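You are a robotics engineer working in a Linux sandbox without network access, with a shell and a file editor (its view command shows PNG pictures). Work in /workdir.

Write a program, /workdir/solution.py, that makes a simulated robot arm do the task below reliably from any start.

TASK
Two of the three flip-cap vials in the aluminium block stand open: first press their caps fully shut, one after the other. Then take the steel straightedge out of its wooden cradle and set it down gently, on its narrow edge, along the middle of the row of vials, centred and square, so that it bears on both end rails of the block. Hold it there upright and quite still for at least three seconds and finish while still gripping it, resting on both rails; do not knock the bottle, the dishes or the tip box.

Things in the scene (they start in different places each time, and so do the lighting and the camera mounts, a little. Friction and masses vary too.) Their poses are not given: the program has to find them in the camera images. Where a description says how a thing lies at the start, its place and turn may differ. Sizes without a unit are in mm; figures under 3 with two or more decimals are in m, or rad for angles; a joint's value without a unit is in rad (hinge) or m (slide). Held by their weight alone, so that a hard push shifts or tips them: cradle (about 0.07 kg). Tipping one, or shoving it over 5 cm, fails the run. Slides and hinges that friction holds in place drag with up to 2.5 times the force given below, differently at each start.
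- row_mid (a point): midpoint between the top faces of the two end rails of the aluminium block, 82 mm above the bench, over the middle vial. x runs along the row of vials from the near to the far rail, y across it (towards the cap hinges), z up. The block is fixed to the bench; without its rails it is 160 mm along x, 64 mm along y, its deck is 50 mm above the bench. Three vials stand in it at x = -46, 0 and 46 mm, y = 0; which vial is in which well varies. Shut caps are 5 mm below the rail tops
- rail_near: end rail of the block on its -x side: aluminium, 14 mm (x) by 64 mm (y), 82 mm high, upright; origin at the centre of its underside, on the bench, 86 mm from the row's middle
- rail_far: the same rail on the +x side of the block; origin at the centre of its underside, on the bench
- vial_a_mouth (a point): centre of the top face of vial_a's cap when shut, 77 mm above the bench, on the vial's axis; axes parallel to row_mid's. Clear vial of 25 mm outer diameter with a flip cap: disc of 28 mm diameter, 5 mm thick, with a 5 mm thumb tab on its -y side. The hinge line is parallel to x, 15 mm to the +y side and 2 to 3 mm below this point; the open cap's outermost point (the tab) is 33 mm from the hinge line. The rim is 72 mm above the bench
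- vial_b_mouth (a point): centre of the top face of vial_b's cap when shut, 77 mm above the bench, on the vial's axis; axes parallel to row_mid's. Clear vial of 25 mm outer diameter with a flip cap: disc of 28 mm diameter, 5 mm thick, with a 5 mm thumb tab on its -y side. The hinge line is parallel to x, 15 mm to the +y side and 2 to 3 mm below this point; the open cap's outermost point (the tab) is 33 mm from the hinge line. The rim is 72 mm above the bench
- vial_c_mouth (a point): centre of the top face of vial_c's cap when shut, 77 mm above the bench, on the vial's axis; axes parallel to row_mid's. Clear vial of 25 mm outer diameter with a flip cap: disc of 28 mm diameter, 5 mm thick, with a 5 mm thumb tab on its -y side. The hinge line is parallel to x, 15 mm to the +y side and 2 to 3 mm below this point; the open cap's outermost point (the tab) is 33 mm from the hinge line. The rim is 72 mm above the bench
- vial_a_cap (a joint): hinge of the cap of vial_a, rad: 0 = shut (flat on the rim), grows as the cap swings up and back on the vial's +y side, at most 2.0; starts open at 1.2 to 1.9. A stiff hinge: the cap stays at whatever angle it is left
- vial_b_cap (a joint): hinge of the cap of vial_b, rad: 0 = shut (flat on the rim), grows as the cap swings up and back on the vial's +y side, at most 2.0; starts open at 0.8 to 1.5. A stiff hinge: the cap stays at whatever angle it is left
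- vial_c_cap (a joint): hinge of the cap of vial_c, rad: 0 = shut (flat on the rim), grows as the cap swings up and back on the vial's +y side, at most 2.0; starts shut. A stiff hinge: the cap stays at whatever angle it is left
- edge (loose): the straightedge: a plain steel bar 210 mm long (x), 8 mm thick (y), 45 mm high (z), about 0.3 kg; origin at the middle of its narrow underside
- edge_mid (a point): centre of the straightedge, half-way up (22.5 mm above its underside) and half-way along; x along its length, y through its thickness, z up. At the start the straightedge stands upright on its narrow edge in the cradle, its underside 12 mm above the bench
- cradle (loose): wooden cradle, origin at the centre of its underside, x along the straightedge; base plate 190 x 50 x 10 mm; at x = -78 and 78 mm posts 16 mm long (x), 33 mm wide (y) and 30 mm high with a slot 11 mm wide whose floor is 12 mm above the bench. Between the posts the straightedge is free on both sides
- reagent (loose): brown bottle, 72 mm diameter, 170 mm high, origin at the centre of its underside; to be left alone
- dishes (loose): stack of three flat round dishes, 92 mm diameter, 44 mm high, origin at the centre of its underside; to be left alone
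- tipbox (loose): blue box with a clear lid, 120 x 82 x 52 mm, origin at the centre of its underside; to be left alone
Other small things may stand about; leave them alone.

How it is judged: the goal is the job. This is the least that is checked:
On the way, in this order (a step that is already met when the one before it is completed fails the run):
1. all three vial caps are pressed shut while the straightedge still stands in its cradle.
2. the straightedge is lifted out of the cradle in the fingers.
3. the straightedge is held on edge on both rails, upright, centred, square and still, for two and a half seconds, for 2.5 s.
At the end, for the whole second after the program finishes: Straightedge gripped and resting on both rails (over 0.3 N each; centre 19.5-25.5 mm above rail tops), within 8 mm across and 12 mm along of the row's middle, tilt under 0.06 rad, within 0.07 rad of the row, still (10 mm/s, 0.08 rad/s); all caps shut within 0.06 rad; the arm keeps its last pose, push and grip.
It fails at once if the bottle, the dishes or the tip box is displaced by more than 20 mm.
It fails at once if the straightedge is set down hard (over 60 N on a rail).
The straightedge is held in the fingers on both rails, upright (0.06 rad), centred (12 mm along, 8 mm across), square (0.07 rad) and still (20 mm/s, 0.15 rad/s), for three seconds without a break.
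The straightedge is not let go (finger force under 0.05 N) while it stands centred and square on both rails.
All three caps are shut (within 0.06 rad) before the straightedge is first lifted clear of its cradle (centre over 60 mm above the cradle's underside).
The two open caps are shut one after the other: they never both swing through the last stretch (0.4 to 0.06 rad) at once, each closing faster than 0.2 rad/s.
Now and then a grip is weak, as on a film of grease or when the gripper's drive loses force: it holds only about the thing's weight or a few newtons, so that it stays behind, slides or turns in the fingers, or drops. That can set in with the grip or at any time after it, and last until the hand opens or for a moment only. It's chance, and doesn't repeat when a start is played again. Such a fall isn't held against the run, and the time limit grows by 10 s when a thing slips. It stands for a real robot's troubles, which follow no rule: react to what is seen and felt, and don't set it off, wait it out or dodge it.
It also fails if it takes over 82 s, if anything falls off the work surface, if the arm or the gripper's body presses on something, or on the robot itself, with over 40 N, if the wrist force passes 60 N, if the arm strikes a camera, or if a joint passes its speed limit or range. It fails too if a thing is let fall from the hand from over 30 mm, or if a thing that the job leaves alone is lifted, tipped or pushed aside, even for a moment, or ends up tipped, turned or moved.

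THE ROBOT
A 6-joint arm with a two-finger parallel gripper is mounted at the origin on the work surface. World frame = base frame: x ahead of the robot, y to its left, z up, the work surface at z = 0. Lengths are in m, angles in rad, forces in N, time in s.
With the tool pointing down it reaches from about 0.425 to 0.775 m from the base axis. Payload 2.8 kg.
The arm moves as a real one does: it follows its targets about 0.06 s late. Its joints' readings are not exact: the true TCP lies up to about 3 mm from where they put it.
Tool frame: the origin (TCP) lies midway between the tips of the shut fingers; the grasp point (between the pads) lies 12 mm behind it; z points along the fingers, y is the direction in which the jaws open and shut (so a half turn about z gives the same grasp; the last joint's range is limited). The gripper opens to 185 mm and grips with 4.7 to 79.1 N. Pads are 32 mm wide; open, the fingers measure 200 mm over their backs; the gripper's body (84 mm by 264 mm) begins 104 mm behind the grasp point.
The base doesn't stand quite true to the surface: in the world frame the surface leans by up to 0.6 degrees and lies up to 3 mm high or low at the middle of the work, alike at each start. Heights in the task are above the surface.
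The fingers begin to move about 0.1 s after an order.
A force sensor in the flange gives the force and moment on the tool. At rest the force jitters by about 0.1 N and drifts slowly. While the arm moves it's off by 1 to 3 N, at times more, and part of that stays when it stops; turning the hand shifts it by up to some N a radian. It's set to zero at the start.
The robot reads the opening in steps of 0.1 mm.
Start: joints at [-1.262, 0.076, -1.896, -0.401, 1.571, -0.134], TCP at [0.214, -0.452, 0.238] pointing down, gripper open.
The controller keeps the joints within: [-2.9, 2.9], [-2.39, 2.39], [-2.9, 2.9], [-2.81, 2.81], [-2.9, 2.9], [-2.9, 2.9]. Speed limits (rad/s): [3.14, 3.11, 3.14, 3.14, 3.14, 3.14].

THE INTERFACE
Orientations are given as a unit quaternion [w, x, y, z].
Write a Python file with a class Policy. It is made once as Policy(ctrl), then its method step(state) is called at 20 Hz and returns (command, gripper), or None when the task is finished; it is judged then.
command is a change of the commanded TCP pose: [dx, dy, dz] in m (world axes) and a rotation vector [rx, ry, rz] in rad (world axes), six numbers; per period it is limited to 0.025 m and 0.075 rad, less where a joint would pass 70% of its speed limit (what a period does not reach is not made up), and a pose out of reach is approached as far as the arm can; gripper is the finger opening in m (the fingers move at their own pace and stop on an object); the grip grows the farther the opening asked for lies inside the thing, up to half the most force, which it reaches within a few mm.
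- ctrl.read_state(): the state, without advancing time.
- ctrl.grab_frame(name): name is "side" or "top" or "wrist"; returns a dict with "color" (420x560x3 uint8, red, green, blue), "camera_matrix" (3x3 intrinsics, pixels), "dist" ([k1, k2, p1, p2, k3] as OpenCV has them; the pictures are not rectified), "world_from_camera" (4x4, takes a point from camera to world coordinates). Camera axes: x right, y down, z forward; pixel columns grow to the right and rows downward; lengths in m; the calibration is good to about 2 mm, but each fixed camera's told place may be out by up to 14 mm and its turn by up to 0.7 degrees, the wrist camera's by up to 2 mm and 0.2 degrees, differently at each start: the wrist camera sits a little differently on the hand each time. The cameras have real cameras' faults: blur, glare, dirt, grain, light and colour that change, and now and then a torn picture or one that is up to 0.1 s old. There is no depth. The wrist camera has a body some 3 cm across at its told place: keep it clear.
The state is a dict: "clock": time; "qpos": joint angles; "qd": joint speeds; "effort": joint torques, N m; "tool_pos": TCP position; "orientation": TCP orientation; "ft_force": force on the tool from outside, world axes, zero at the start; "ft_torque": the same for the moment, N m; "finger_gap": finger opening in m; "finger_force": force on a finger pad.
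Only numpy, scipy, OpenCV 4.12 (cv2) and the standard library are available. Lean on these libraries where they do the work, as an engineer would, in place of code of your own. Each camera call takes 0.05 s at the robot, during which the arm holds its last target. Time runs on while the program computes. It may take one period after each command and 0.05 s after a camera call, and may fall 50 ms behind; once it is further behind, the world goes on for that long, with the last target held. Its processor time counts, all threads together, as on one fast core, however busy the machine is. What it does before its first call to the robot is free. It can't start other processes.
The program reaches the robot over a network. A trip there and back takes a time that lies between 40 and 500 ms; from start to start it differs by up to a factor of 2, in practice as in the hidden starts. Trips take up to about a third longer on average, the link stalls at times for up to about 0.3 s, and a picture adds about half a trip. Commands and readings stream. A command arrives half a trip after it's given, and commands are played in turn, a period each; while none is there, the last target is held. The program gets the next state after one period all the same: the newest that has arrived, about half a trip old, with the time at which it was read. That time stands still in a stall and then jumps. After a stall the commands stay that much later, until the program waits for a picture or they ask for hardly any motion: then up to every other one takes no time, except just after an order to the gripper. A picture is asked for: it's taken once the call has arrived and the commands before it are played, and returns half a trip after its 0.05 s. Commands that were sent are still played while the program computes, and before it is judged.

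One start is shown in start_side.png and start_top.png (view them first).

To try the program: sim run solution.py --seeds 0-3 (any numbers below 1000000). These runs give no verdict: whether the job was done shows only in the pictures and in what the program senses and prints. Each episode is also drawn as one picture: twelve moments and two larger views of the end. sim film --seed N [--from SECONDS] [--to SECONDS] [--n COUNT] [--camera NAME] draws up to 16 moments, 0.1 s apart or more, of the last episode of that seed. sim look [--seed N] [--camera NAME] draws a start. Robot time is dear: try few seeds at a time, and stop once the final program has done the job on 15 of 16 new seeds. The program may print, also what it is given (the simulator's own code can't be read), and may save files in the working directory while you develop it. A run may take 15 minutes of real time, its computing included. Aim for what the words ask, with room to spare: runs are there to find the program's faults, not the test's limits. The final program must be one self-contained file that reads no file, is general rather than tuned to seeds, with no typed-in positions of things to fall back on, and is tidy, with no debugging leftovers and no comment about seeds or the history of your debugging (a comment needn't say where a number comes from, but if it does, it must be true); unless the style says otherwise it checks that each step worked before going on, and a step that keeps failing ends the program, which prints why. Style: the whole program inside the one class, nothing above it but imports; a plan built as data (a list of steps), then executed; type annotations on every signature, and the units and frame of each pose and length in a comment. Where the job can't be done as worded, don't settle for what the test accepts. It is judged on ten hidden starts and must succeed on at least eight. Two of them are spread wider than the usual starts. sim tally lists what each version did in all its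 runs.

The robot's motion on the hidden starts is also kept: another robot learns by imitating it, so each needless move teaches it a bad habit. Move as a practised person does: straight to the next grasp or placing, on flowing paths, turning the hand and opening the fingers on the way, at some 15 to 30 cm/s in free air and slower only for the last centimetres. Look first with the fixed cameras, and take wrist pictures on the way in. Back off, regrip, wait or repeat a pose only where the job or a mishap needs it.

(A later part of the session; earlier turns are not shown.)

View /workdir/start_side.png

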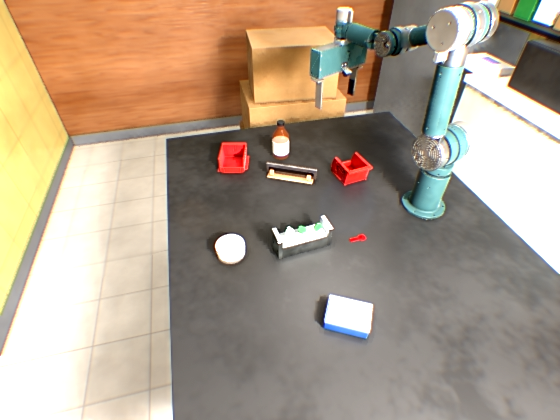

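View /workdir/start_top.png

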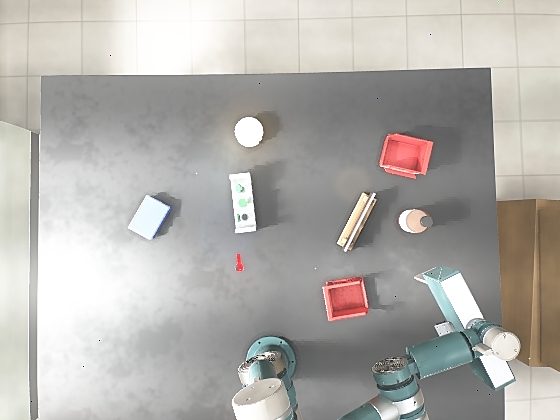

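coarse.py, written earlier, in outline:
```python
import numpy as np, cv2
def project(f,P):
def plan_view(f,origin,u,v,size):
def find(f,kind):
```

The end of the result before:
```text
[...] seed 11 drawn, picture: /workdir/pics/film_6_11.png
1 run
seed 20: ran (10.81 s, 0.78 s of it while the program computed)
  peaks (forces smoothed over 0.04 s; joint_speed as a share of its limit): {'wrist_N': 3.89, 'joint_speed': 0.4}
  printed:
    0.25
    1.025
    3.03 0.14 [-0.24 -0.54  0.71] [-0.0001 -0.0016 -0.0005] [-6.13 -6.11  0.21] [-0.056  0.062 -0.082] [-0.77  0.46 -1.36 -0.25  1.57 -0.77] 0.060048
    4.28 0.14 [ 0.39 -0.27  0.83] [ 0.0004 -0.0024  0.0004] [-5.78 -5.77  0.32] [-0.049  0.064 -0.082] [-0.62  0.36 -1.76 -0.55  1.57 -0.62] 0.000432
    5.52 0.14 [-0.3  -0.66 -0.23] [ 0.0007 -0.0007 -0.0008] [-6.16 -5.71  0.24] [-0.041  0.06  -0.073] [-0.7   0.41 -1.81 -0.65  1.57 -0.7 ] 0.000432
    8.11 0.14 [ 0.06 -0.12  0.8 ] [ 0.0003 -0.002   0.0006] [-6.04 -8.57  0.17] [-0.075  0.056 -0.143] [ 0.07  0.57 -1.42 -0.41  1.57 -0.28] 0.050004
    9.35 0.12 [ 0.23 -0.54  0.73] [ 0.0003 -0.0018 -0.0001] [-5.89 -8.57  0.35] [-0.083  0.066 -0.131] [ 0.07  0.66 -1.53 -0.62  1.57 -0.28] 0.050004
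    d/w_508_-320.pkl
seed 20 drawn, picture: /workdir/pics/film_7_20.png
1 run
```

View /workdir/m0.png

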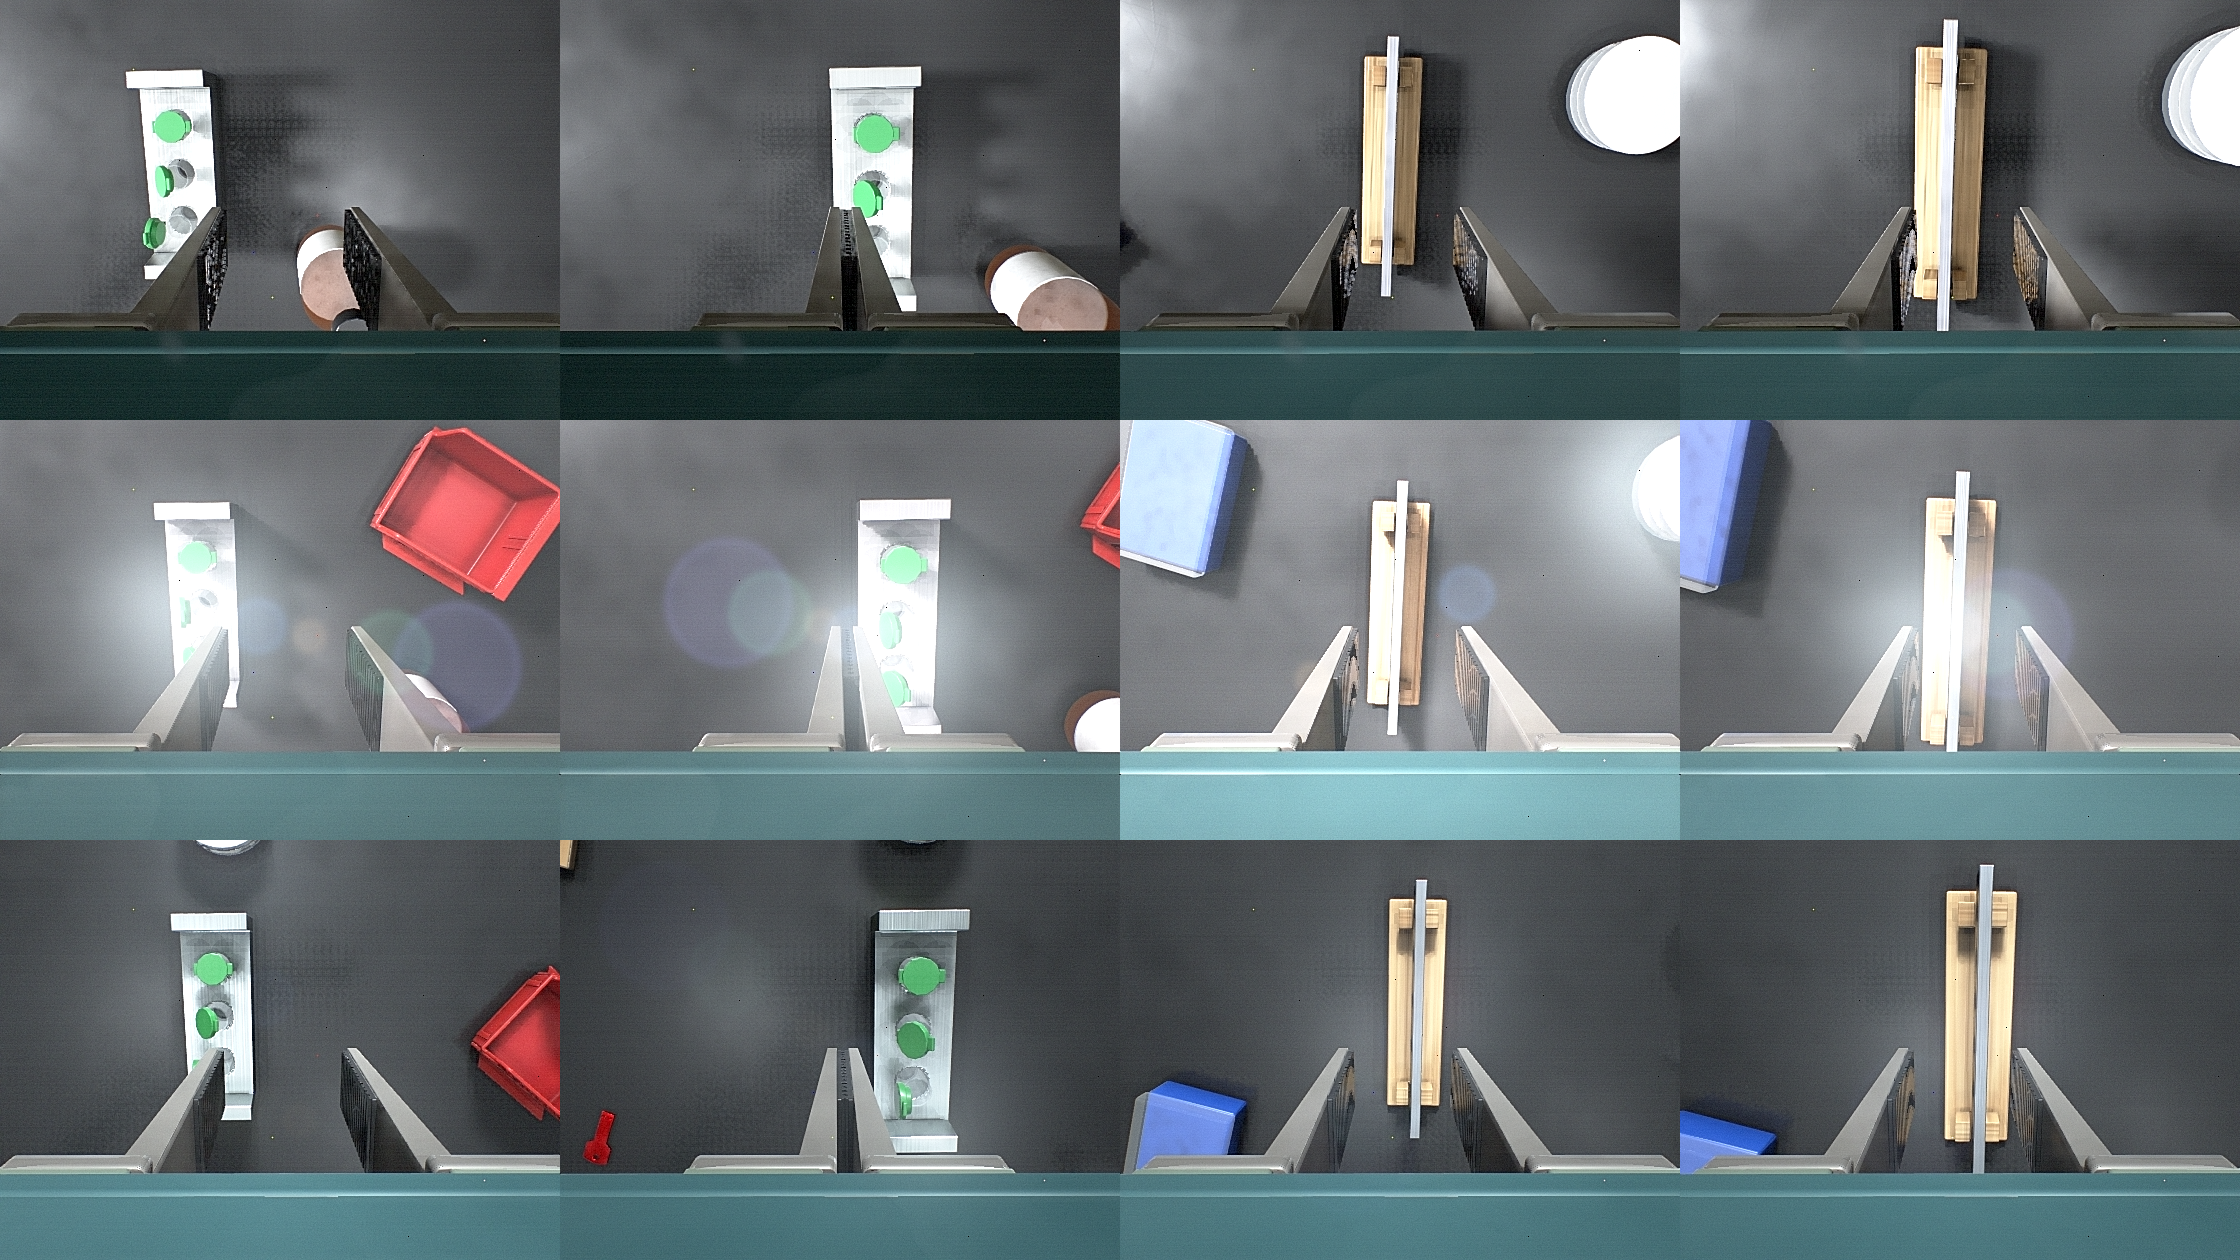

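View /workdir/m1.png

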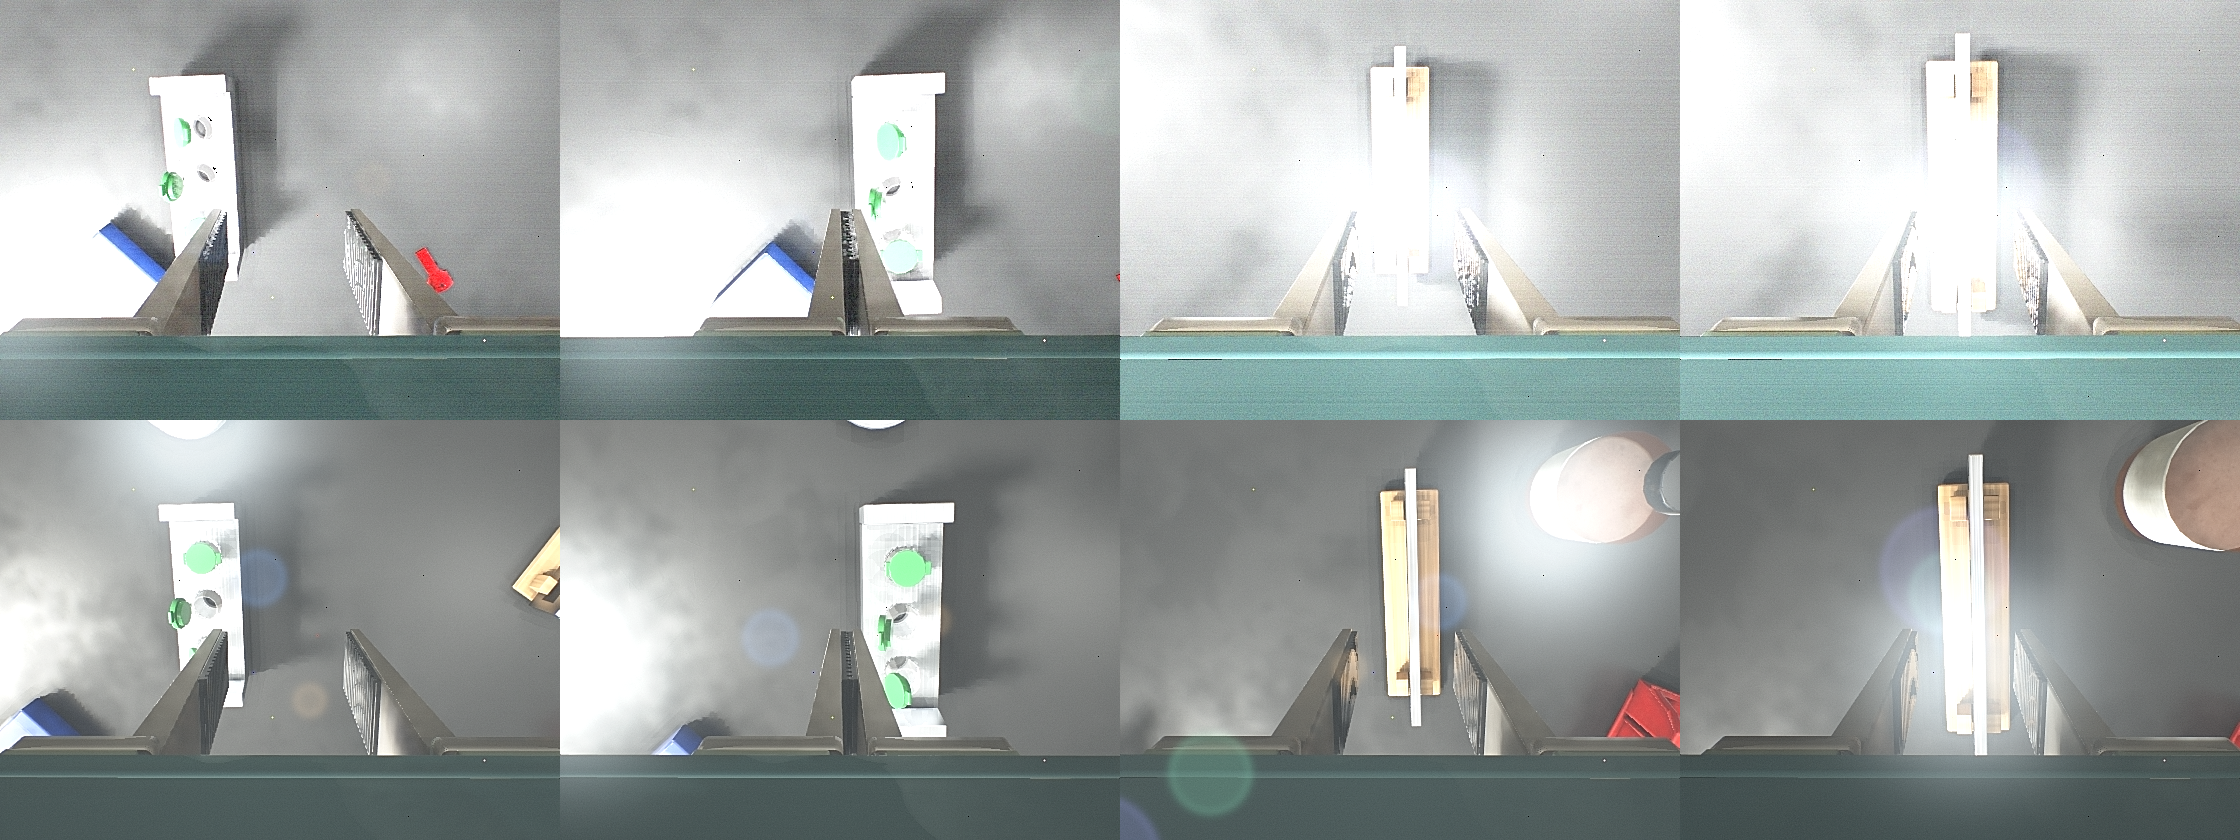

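```bash
cd /workdir; for i in $(seq 37 120); do p=$(sim look --seed $i --camera top | awk '{print $2}'); mv $p looks/top_$i.png; done; sim look --seed 11 --camera side; python3 -c "
import cv2,numpy as np,pickle
from coarse import *
f=pickle.load(open('d/p0_264.pkl','rb'))['top'];R=[]
for i in range(1,121):
    im=cv2.imread(f'looks/top_{i}.png');f['color']=im[...,::-1].copy()
    b=find(f,'block');c=find(f,'cradle');R.append((min(b[1]/b[2],c[1]/c[2]),i,round(b[1]),round(b[2]),round(c[1]),round(c[2]),*b[0],*c[0]))
R.sort();np.set_printoptions(suppress=True,precision=2,linewidth=150);R=np.array(R);print(R[:12]);print(R[5:].min(0),R[5:].max(0))
im=[cv2.imread(f'looks/top_{int(i)}.png')[70:330,70:470] for i in R[:12,1]]
cv2.imwrite('m.png',np.vstack([np.hstack(im[i:i+4]) for i in range(0,12,4)]))"
```

View /workdir/m.png

View /workdir/pics/film_6_11.png

```text
picture: /workdir/pics/look_128.png
[[   1.14   11.     76.     66.    666.    134.      0.66   -0.13   -0.35    0.66   -0.12   -0.35]
 [   1.39   56.    250.    180.    764.    118.      0.28   -0.56   -1.57    0.61   -0.22   -0.09]
 [   1.41   45.    244.    173.    466.    103.      0.53    0.16    0.26    0.51   -0.28    0.26]
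 [   1.59   41.    233.    147.   1470.    208.      0.49    0.29    0.26    0.67   -0.15    0.52]
 [   1.91   53.   1845.    175.    345.    180.      0.62   -0.1     0.44    0.47    0.32    0.79]
 [   1.95   34.    919.    471.   2034.    343.      0.47    0.2     0.17    0.56   -0.26   -0.09]
 [   2.15   39.   1635.    135.    351.    163.      0.61   -0.06   -0.17    0.47    0.29    0.17]
 [   2.47  119.    461.    187.   1399.    130.      0.48    0.27   -0.44    0.57   -0.28   -0.61]
 [   2.49    3.   2377.    118.    735.    295.      0.54   -0.11    0.      0.47    0.24   -0.17]
 [   3.02   94.   2014.    212.    660.    219.      0.54   -0.21   -0.44    0.64    0.13    0.  ]
 [   3.06   84.    606.    198.   1413.    176.      0.56    0.22    0.35    0.44   -0.13   -0.26]
 [   3.09   27.   2582.    215.    845.    274.      0.52   -0.26   -0.17    0.67    0.25   -0.09]]
[  1.95   1.   461.    73.   251.    55.     0.43  -0.32  -0.52   0.42  -0.3   -1.05] [   9.12  120.   3348.    471.   2237.    353.      0.65    0.33    0.52    0.71    0.31    0.87]
```

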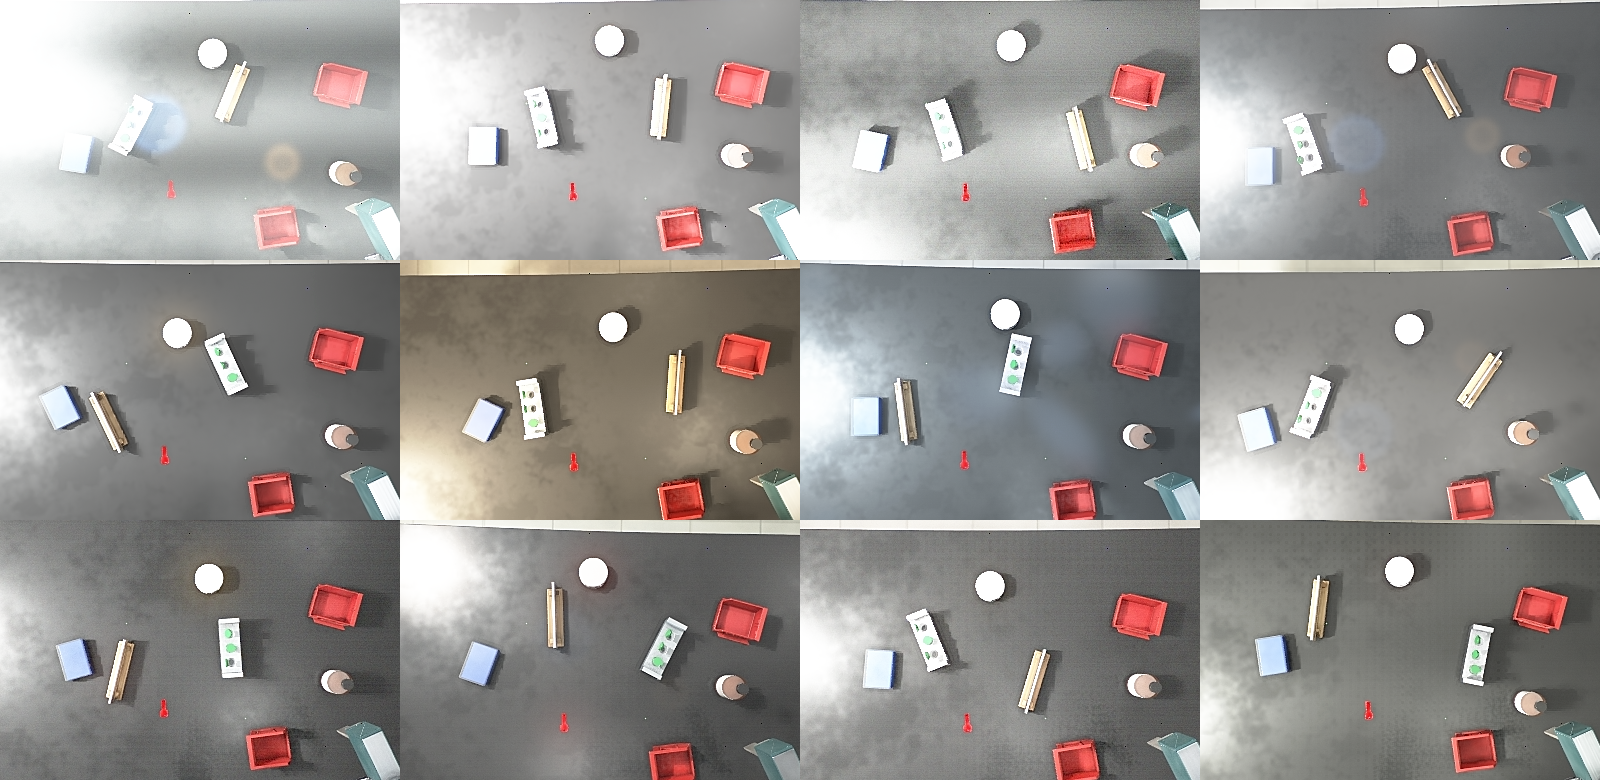

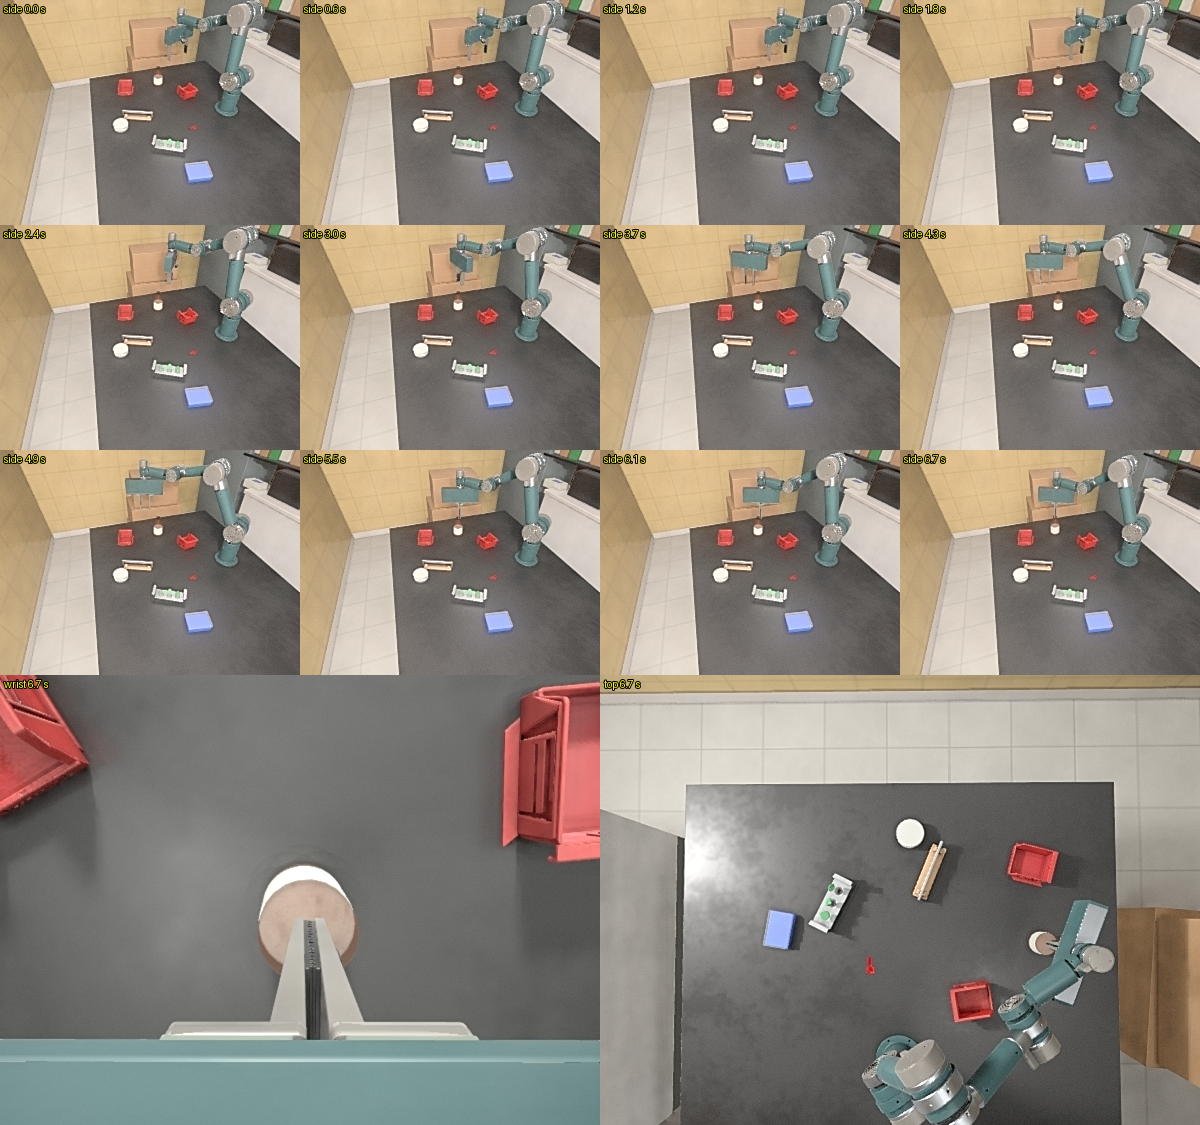

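```bash
cd /workdir; cat > vis.py <<'E'
import itertools
import cv2
import numpy as np
from scipy.spatial.transform import Rotation

class V:
    # Shapes as boxes (x, y of the centre, length, width, z of bottom and top): m, in the thing's frame.
    BLOCK = ((0, 0, .160, .064, 0, .050), (-.086, 0, .014, .064, 0, .082), (.086, 0, .014, .064, 0, .082))
    BAR = ((0, 0, .210, .008, .012, .057),)
    CRADLE = ((0, 0, .190, .050, 0, .010),)
    WELLS = (-.046, 0.0, .046)
    HINGE = (.015, .0745)

    @staticmethod
    def _to_world(pose: np.ndarray, points: np.ndarray) -> np.ndarray:
        """Points (m) from the frame of a thing at `pose` to the world."""
        return Rotation.from_euler("z", pose[3]).apply(points) + pose[:3]

    @staticmethod
    def _project(frame: dict, points: np.ndarray) -> np.ndarray:
        """Pixels of world points (m) in a rectified picture."""
        matrix = (frame["camera_matrix"] @ np.linalg.inv(frame["world_from_camera"])[:3]).astype(np.float32)
        rays = cv2.transform(np.asarray(points, np.float32).reshape(1, -1, 3), matrix).reshape(np.shape(points))
        return rays[..., :2] / rays[..., 2:]

    def _prepare(self, frame, state):
        frame = dict(frame)
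        color = cv2.undistort(frame["color"], frame["camera_matrix"], np.asarray(frame["dist"], float))
        frame["color"] = color.astype(np.float32)
        frame["clear"] = np.ones(color.shape[:2], np.float32)
        if state is not None:
            half = state["finger_gap"] / 2
            parts = [list(itertools.product((-.046, .046), (-.14, .14), (-.116,)))]
            for side in (-1, 1):
                parts.append([(x, side * (half + y), z) for x in (-.019, .019)
                              for y, z in ((-.003, .002), (.010, .002), (-.002, -.11), (.013, -.11))])
                parts.append([(x, side * (half + y), -.108) for x in (-.02, .022) for y in (0, .045)])
            hand = Rotation.from_quat(state["orientation"], scalar_first=True)
            for part in parts:
                pixels = self._project(frame, hand.apply(part) + state["tool_pos"])
                cv2.fillConvexPoly(frame["clear"], cv2.convexHull(pixels.astype(np.int32)), 0)
        return frame

    def _outline(self, frame: dict, boxes: tuple, pose: np.ndarray, spacing: float) -> tuple[np.ndarray, np.ndarray]:
        """Visible points (m, thing's frame) on the boxes' top edges, and the edges' unit normals in the picture."""
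        points, tangents = [], []
        for x, y, length, width, _, top in boxes:
            corners = np.array([(x + i * length / 2, y + j * width / 2, top) for i, j in ((1, 1), (-1, 1), (-1, -1), (1, -1))])
            for start, end, step in zip(corners, np.roll(corners, -1, axis=0), (spacing, spacing / 3) * 2):
                count = int(np.ceil(np.linalg.norm(end - start) / step))
                points += [start + (end - start) * (k + .5) / count for k in range(count)]
                tangents += [(end - start) / np.linalg.norm(end - start)] * count
        points, tangents = np.array(points), np.array(tangents)
        rays = Rotation.from_euler("z", -pose[3]).apply(frame["world_from_camera"][:3, 3] - pose[:3]) - points
        visible = np.ones(len(points), bool)
        for x, y, length, width, bottom, top in boxes:
            faces = np.array([[(x - length / 2, y - width / 2, bottom)], [(x + length / 2, y + width / 2, top)]])
            hits = (faces - points) / rays
            visible &= np.maximum(hits.min(axis=0).max(axis=1), 1e-3) > hits.max(axis=0).min(axis=1)
        points, tangents = points[visible], tangents[visible]
        along = (self._project(frame, self._to_world(pose, points + .005 * tangents))
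                 - self._project(frame, self._to_world(pose, points)))
        normals = along[:, ::-1] * (1, -1) / np.linalg.norm(along, axis=1, keepdims=True)
        return points, normals.astype(np.float32)

    def _fit(self, frame: dict, boxes: tuple, pose: np.ndarray, span: tuple) -> tuple[np.ndarray, float]:
        """Best pose within `span` (m, m, m, rad; thing's axes) of `pose`, and how well its edges match (0 to 1)."""
        pixel = np.linalg.norm(frame["world_from_camera"][:3, 3] - pose[:3]) / frame["camera_matrix"][0, 0]  # m
        span = np.array(span, float); free = span > 0
        for blur, stride, spacing in ((1.8, 2.4, .014), (1.0, .9, .008), (.8, .3, .006)):
            if pixel > .002: blur, stride = max(blur / 2, .7), stride / 2
            step = stride * pixel * np.array([1, 1, 4, 10])
            points, normals = self._outline(frame, boxes, pose, spacing)
            smooth = cv2.GaussianBlur(np.ascontiguousarray(frame["color"][..., ::2]), (0, 0), blur)
            slopes = np.dstack([cv2.Sobel(smooth, -1, 1, 0), cv2.Sobel(smooth, -1, 0, 1)]) * (frame["clear"][..., None] * blur / 8)
            grid = [np.arange(-n, n + 1) * s for n, s in zip(np.round(span / step), step)]
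            shifts = self._to_world(pose, np.array(list(itertools.product(*grid[:3])))).astype(np.float32)
            scores = []
            for turn in grid[3]:
                turned = self._to_world(np.array([0, 0, 0, pose[3] + turn]), points).astype(np.float32)
                found = cv2.remap(slopes, self._project(frame, shifts[:, None] + turned), None, cv2.INTER_LINEAR)
                across = (np.abs(found[..., 0] * normals[:, 0] + found[..., 2] * normals[:, 1])
                          + np.abs(found[..., 1] * normals[:, 0] + found[..., 3] * normals[:, 1]))
                scores.append((across / (across + 20)).mean(axis=1))
            i, j = np.unravel_index(np.argmax(scores), np.shape(scores))
            pose, span = np.array([*shifts[j], pose[3] + grid[3][i]]), step * free
        return pose, float(scores[i][j])

    def _plan_view(self, frame, height):
        x, y = np.meshgrid(np.arange(.15, .95, .005), np.arange(-.7, .7, .005))
        points = np.dstack([x, y, np.full_like(x, height)])
        return points, cv2.remap(cv2.GaussianBlur(frame["color"], (0, 0), .8), self._project(frame, points), None, cv2.INTER_LINEAR, borderMode=cv2.BORDER_REPLICATE)

    @staticmethod
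    def _contrast(image, inside, outside):
        return cv2.filter2D(image, -1, (inside / inside.sum() - outside / outside.sum()).astype(np.float32))

    def _oblongs(self, frame):
        points, view = self._plan_view(frame, .045)
        light = np.ascontiguousarray(view[..., 1])
        u, v = np.meshgrid(*[np.arange(-20, 21) * .005] * 2)
        yaws = np.radians(np.arange(-90, 90, 10)); scores = []
        for yaw in yaws:
            x, y = u * np.cos(yaw) + v * np.sin(yaw), v * np.cos(yaw) - u * np.sin(yaw)
            inside, flank = (abs(x) < .09) & (abs(y) < .027), (abs(x) < .09) & (abs(y - .044) < .008)
            scores.append(np.minimum(self._contrast(light, inside, flank), self._contrast(light, inside, flank[::-1, ::-1])))
        reach = np.linalg.norm(points[..., :2], axis=2)
        best = np.max(scores, axis=0) * ((reach > .38) & (reach < .82)); out = []
        for _ in range(6):
            cell = np.unravel_index(best.argmax(), best.shape)
            out.append(np.array([*points[cell], yaws[np.argmax([s[cell] for s in scores])]]))
            best[np.linalg.norm(points - points[cell], axis=2) < .085] = -1
        return out

    def _tint(self, frame, pose, z):
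        x, y = np.meshgrid(np.linspace(-.07, .07, 29), np.linspace(-.06, .06, 25))
        P = self._to_world(pose, np.dstack([x, y, np.full_like(x, z)]).reshape(-1, 3)).reshape(*x.shape, 3)
        r, g, b = cv2.split(cv2.remap(frame["color"], self._project(frame, P), None, cv2.INTER_LINEAR))
        return [t[abs(y) < .023].mean() - t[abs(y) > .04].mean() for t in (g - r, r - b)]
E
cat > t1.py <<'E'
from vis import *
import pickle,time
np.set_printoptions(suppress=True,precision=2,linewidth=170)
v=V();f0=pickle.load(open('d/p0_264.pkl','rb'))['top'];cv2.setNumThreads(1);A=[]
for i in range(1,121):
    f0['color']=cv2.imread(f'looks/top_{i}.png')[...,::-1].copy();t=time.process_time();f=v._prepare(f0,None)
    C=v._oblongs(f);t1=time.process_time()-t;R=[]
    for c in C:
        c[2]=0
        b,sb=v._fit(f,v.BLOCK,c,(.02,.012,0,.12));k,sk=v._fit(f,v.CRADLE+v.BAR,c,(.02,.016,0,.12))
        R.append([sb,sk,v._tint(f,b,.07)[0],v._tint(f,k,.01)[1],*b,*k])
    A.append(R)
print(t1,time.process_time()-t);A=np.array(A);np.save('A.npy',A)
E
python3 t1.py; cat > t2.py <<'E'
import numpy as np
np.set_printoptions(suppress=True,precision=2,linewidth=170)
A=np.load('A.npy');M=[]
for i,R in enumerate(A):
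    sb=R[:,0]+.015*np.clip(R[:,2],-10,10)-.004*np.clip(abs(R[:,3])-10,0,40);sk=R[:,1]+.006*np.clip(R[:,3],-25,25)
    a=np.sort(sb)[::-1];b=np.sort(sk)[::-1];M.append([i+1,a[0],a[0]-a[1],b[0],b[0]-b[1],sb.argmax(),sk.argmax(),*R[sb.argmax(),4:6],*R[sk.argmax(),8:10]])
M=np.array(M);print(M[np.argsort(M[:,2])[:6]]);print(M[np.argsort(M[:,4])[:6]]);print(M.min(0),M.max(0));print(A[10],A[55],A[3],sep='\n')
E
python3 t2.py
```

```text
0.0927005550000004 0.49843724100000486
[[11.    0.2   0.04  0.61  0.29  1.    0.    0.74 -0.04  0.66 -0.12]
 [54.    0.63  0.19  0.29  0.05  0.    0.    0.51 -0.21  0.51 -0.2 ]
 [45.    0.56  0.2   0.36  0.05  1.    0.    0.53  0.16  0.17 -0.62]
 [56.    0.58  0.24  0.67  0.3   2.    0.    0.57  0.17  0.61 -0.21]
 [25.    0.83  0.25  0.86  0.38  0.    1.    0.56  0.06  0.64 -0.23]
 [41.    0.58  0.28  0.85  0.44  3.    1.    0.49  0.29  0.67 -0.15]]
[[37.    0.75  0.34  0.37  0.01  0.    0.    0.53 -0.25  0.52 -0.24]
 [ 9.    0.82  0.4   0.36  0.02  0.    0.    0.5  -0.24  0.51 -0.26]
 [98.    0.9   0.45  0.44  0.04  0.    0.    0.54 -0.28  0.54 -0.3 ]
 [60.    0.9   0.46  0.45  0.04  0.    0.    0.5  -0.29  0.5  -0.32]
 [54.    0.63  0.19  0.29  0.05  0.    0.    0.51 -0.21  0.51 -0.2 ]
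 [18.    0.76  0.36  0.39  0.05  0.    2.    0.54 -0.28  0.18 -0.63]]
[ 1.    0.2   0.04  0.29  0.01  0.    0.    0.43 -0.32  0.17 -0.63] [120.     0.92   0.5    0.89   0.51   3.     5.     0.74   0.32   0.71   0.29]
[[  0.29   0.52  -7.59  16.39   0.66  -0.13   0.    -0.37   0.66  -0.12   0.    -0.38]
 [  0.22   0.16  -1.31  -0.27   0.74  -0.04   0.    -0.53   0.74  -0.06   0.    -0.33]
 [  0.13   0.25  -1.89  13.37   0.78  -0.17   0.    -0.31   0.74  -0.15   0.    -0.37]
 [  0.27   0.22  -7.15  15.9    0.36  -0.48   0.     0.48   0.34  -0.49   0.     0.3 ]
 [  0.18   0.19  -5.62   7.57   0.63  -0.1    0.    -0.52   0.63  -0.1    0.    -0.57]
 [  0.33   0.22 -14.68  12.96   0.22  -0.61   0.     0.37   0.19  -0.63   0.     0.17]]
[[  0.39   0.59  -2.06  13.05   0.6   -0.2    0.    -0.08   0.61  -0.21   0.    -0.1 ]
 [  0.39   0.33 -18.82 -32.97   0.22  -0.63   0.     0.37   0.17  -0.6    0.     0.37]
 [  0.52   0.39   4.42  -2.83   0.57   0.17   0.     0.25   0.58   0.17   0.     0.26]
 [  0.22   0.18  -1.24   1.45   0.45  -0.38   0.    -1.55   0.48  -0.39   0.    -1.74]
 [  0.25   0.14   1.37  -1.29   0.84  -0.04   0.     0.06   0.79  -0.02   0.    -0.15]
 [  0.22   0.2   -2.08   3.23   0.47  -0.48   0.    -1.24   0.48  -0.5    0.    -1.17]]
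[[  0.74   0.48  16.05  -5.93   0.62   0.08   0.    -0.39   0.63   0.09   0.    -0.38]
 [  0.42   0.32   5.28  -5.56   0.74   0.05   0.    -0.09   0.74   0.08   0.    -0.04]
 [  0.37   0.71 -18.78  46.36   0.52  -0.25   0.    -0.67   0.52  -0.25   0.    -0.67]
 [  0.32   0.3    9.54  -3.5    0.56   0.11   0.    -0.45   0.57   0.11   0.    -0.37]
 [  0.34   0.22   3.32  -5.8    0.82   0.04   0.    -0.05   0.81   0.03   0.    -0.25]
 [  0.27   0.26  -6.19   1.1    0.18  -0.58   0.     0.2    0.16  -0.6    0.     0.02]]
```

```bash
cd /workdir; python3 - <<'E'
s=open('vis.py').read()
a=s.index('    def _oblongs');b=s.index('    def _tint')
s=s[:a]+'''    def _oblongs(self, frame, boxes, hue, count=3):
        points, view = self._plan_view(frame, boxes[0][5] + .012)
        light, tint = -np.log(290 - view[..., :2].mean(axis=2)), view @ np.float32(hue)
        u, v = np.meshgrid(*[np.arange(-24, 25) * .005] * 2)
        half = boxes[0][3] / 2
        yaws = np.radians(np.arange(-90, 90, 10)); scores = []; tints = []
        for yaw in yaws:
            x, y = u * np.cos(yaw) + v * np.sin(yaw), v * np.cos(yaw) - u * np.sin(yaw)
            inside, ends = (abs(x) < .093) & (abs(y) < half), (abs(abs(x) - .109) < .008) & (abs(y) < half)
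            left, right = ((abs(x) < .093) & (abs(side * y - half - .012) < .008) for side in (1, -1))
            stand_out = np.array([self._contrast(light, inside, outside) for outside in (left, right, ends)])
            tints.append(self._contrast(tint, inside, left | right))
            scores.append((stand_out.sum(axis=0) - stand_out.max(axis=0)) * np.clip(tints[-1] + 8, 0, 16))
        reach = np.linalg.norm(points[..., :2], axis=2)
        best = np.max(scores, axis=0) * ((reach > .38) & (reach < .82)); out = []
        for _ in range(count):
            cell = np.unravel_index(best.argmax(), best.shape)
            k = np.argmax([s[cell] for s in scores])
            out.append((*self._fit(frame, boxes, np.array([*points[cell][:2], 0, yaws[k]]), (.016, .016, 0, .12)), tints[k][cell], best[cell]))
            best[np.linalg.norm(points - points[cell], axis=2) < .085] = -1
        return out

'''+s[b:]
s=s.replace("np.arange(.15, .95, .005), np.arange(-.7, .7, .005)","np.arange(.25, .9, .005), np.arange(-.6, .6, .005)")
open('vis.py','w').write(s)
E
cat > t1.py <<'E'
from vis import *
import pickle,time
np.set_printoptions(suppress=True,precision=2,linewidth=170)
v=V();f0=pickle.load(open('d/p0_264.pkl','rb'))['top'];cv2.setNumThreads(1);A=[]
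for i in range(1,121):
    f0['color']=cv2.imread(f'looks/top_{i}.png')[...,::-1].copy();t=time.process_time();f=v._prepare(f0,None)
    A.append([[[s,tn,b,*p] for p,s,tn,b in v._oblongs(f,bx,h)] for bx,h in((v.BLOCK,(-.7,1,-.3)),(v.CRADLE+v.BAR,(0,.5,-.5)))])
print(time.process_time()-t);A=np.array(A);np.save('A.npy',A)
for k in (0,1):
    s=A[:,k,:,0]+.02*np.clip(A[:,k,:,1],-8,8);o=np.sort(s,1);m=o[:,-1]-o[:,-2]
    print(np.bincount(s.argmax(1)),np.sort(o[:,-1])[:5])
    for i in np.argsort(m)[:5]: print(i+1,m[i].round(2),A[i,k][:,[0,1,2,3,4,6]].round(2).tolist())
E
python3 t1.py
```

```bash
cd /workdir; cat >> vis.py <<'E'

    def _cap_scores(self, frame, pose, well):
        rim = np.linspace(0, 2 * np.pi, 24, endpoint=False)
        disc = np.array([(.014 * np.cos(a), .014 * np.sin(a) - .015, z) for a in rim for z in (-.0025, .0025)])
        tab = np.array(list(itertools.product((-.005, .005), (-.033, -.028), (-.001, .0025))))
        hinge = np.array([well, *self.HINGE])
        room = hinge + np.array(list(itertools.product((-.02, .02), (-.038, .02), (-.003, .02))))
        room = cv2.convexHull(self._project(frame, self._to_world(pose, room)).astype(np.int32))
        x, y, w, h = cv2.boundingRect(room)
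        color, clear = (cv2.warpAffine(frame[key], np.float32([[1, 0, -x], [0, 1, -y]]), (w, h)) for key in ("color", "clear"))
        used = cv2.fillConvexPoly(np.zeros((h, w), np.float32), room - np.int32((x, y)), 1) * clear > 0
        green = np.clip((color[..., 1] - color[..., 0])[used] - 6, 0, 25)
        angles, scores = np.arange(0, 2.01, .1), []
        for angle in angles:
            shape = np.zeros((h, w), np.float32)
            for part in (disc, tab):
                pixels = self._project(frame, self._to_world(pose, Rotation.from_euler("x", -angle).apply(part) + hinge))
                cv2.fillConvexPoly(shape, cv2.convexHull(np.int32(16 * (pixels - (x, y)))), 1, shift=4)
            scores.append(green @ shape[used] / (np.linalg.norm(green) * np.linalg.norm(shape[used]) + 1))
        return angles[np.argmax(scores)], max(scores), scores[0]
E
cat > t3.py <<'E'
from vis import *
import pickle,time,glob
np.set_printoptions(suppress=True,precision=2,linewidth=170)
v=V();cv2.setNumThreads(1);rows=[]
for n in sorted(glob.glob('d/w_*')):
    d=pickle.load(open(n,'rb'));print(n);ft=v._prepare(d['top'],None)
    b=v._oblongs(ft,v.BLOCK,(-.7,1,-.3))[0][0];c=v._oblongs(ft,v.CRADLE+v.BAR,(0,.5,-.5))[0][0];row=[]
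    for i,w in enumerate(d['w']):
        t=time.process_time();f=v._prepare(w,w['st']);bx=v.BLOCK if i<3 else v.CRADLE+v.BAR;p0=b if i<3 else c
        p,s=v._fit(f,bx,p0,(.036,.036,0,.05));p,s=v._fit(f,bx,p,(.002,.002,.008,.01));t=time.process_time()-t
        if i<3: ex=np.array([v._cap_scores(f,p,x) for x in v.WELLS]).ravel()
        else: q,s2=v._fit(f,v.BAR,p,(.006,.002,0,.02));ex=(q-p)*1e3,round(s2,2)
        print((p-p0)*1e3,round(s,2),round(t,2),ex)
        im=cv2.resize((f['color']*(.6+.4*f['clear'][...,None])).astype(np.uint8)[...,::-1],None,fx=1,fy=1)
        for q in v._project(f,v._to_world(p,v._outline(f,bx,p,.006)[0])): im[min(int(round(q[1])),419),int(round(q[0]))]=(0,0,255)
        row.append(im[10:340,110:410])
    rows.append(np.hstack(row))
cv2.imwrite('m.png',np.vstack(rows))
E
python3 t3.py
```

View /workdir/m.png

```text
0.5627483560000002
[118   2] [0.3  0.49 0.52 0.56 0.58]
11 0.01 [[0.32, -1.63, 8.14, 0.64, -0.12, -0.36], [0.31, -0.67, 7.81, 0.76, -0.09, 0.88], [0.24, -0.93, 6.15, 0.8, -0.03, 0.68]]
56 0.18 [[0.52, 2.41, 15.43, 0.57, 0.17, 0.25], [0.37, 0.89, 12.84, 0.61, -0.2, -0.14], [0.2, 0.65, 8.45, 0.78, -0.05, -0.06]]
105 0.2 [[0.33, -1.64, 7.52, 0.53, -0.26, -0.23], [0.54, -2.51, 6.73, 0.57, 0.18, 0.01], [0.23, -2.68, 5.35, 0.74, 0.03, -0.66]]
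45 0.2 [[0.51, 0.76, 17.16, 0.53, 0.16, 0.31], [0.33, 0.0, 8.52, 0.5, -0.27, 0.18], [0.2, 0.73, 8.34, 0.25, -0.58, -1.22]]
119 0.23 [[0.56, 3.95, 23.67, 0.48, 0.26, -0.35], [0.15, 5.8, 14.1, 0.24, -0.57, -1.67], [0.38, 1.57, 10.72, 0.57, -0.26, -0.6]]
[78 42] [0.61 0.69 0.69 0.69 0.7 ]
95 0.17 [[0.49, 5.5, 22.07, 0.51, -0.13, -0.13], [0.63, 7.15, 19.25, 0.47, 0.23, 0.74], [0.21, -0.29, 6.72, 0.82, -0.0, -0.01]]
53 0.18 [[0.45, 4.15, 19.98, 0.62, -0.09, 0.44], [0.6, 5.86, 10.92, 0.43, 0.28, 0.47], [0.27, 1.68, 6.28, 0.56, -0.16, 0.99]]
60 0.18 [[0.47, 6.27, 20.94, 0.5, -0.32, 0.54], [0.62, 10.4, 16.12, 0.51, 0.2, 0.74], [0.37, 2.34, 9.49, 0.45, -0.39, -1.5]]
58 0.18 [[0.5, 5.88, 19.05, 0.6, -0.12, -0.29], [0.64, 8.27, 13.62, 0.66, 0.26, -0.57], [0.13, -0.23, 6.35, 0.82, -0.12, -0.67]]
115 0.18 [[0.44, 3.97, 18.43, 0.51, -0.25, 0.36], [0.58, 6.39, 9.37, 0.64, 0.25, 0.11], [0.19, 0.3, 6.52, 0.75, 0.07, -0.63]]
```

```text
d/w_508_-320.pkl
[ 2.17 17.03  0.    0.  ] 0.44 0.1 [0.   0.   0.   0.9  0.92 0.55 0.   0.97 0.97]
[ 1.83 16.14 -2.25 -0.01] 0.41 0.1 [0.   0.   0.   1.   0.96 0.71 0.4  0.95 0.93]
[ 2.39 16.47 -1.02 -2.56] 0.42 0.1 [0.   0.   0.   1.   0.93 0.59 0.3  0.95 0.93]
[ 1.75 12.38 -1.12 -5.59] 0.45 0.1 (array([ 0.44,  0.44,  0.  , -2.8 ]), 0.42)
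[ 1.88 12.57 -1.84 -9.24] 0.39 0.12 (array([ 0.81,  0.5 ,  0.  , -2.32]), 0.36)
d/w_524_-224.pkl
[-9.28 -5.6   0.    3.26] 0.39 0.09 [0.   0.   0.   1.2  0.82 0.31 0.   0.96 0.96]
[-9.98 -6.25 -1.13  2.8 ] 0.38 0.1 [0.   0.   0.   1.3  0.93 0.51 0.3  0.96 0.96]
[-9.21 -6.22 -2.06 10.26] 0.36 0.1 [0.   0.   0.   1.3  0.91 0.44 0.3  0.96 0.94]
[ -36.1   -59.66  -37.15 -142.81] 0.0 0.07 (array([-12.67, -11.04,   0.  , -97.35]), 0.0)
Traceback (most recent call last):
  File "/workdir/t3.py", line 15, in <module>
    for q in v._project(f,v._to_world(p,v._outline(f,bx,p,.006)[0])): im[min(int(round(q[1])),419),int(round(q[0]))]=(0,0,255)
                                                                      ~~^^^^^^^^^^^^^^^^^^^^^^^^^^^^^^^^^^^^^^^^^^^^
IndexError: index 653 is out of bounds for axis 1 with size 560
```

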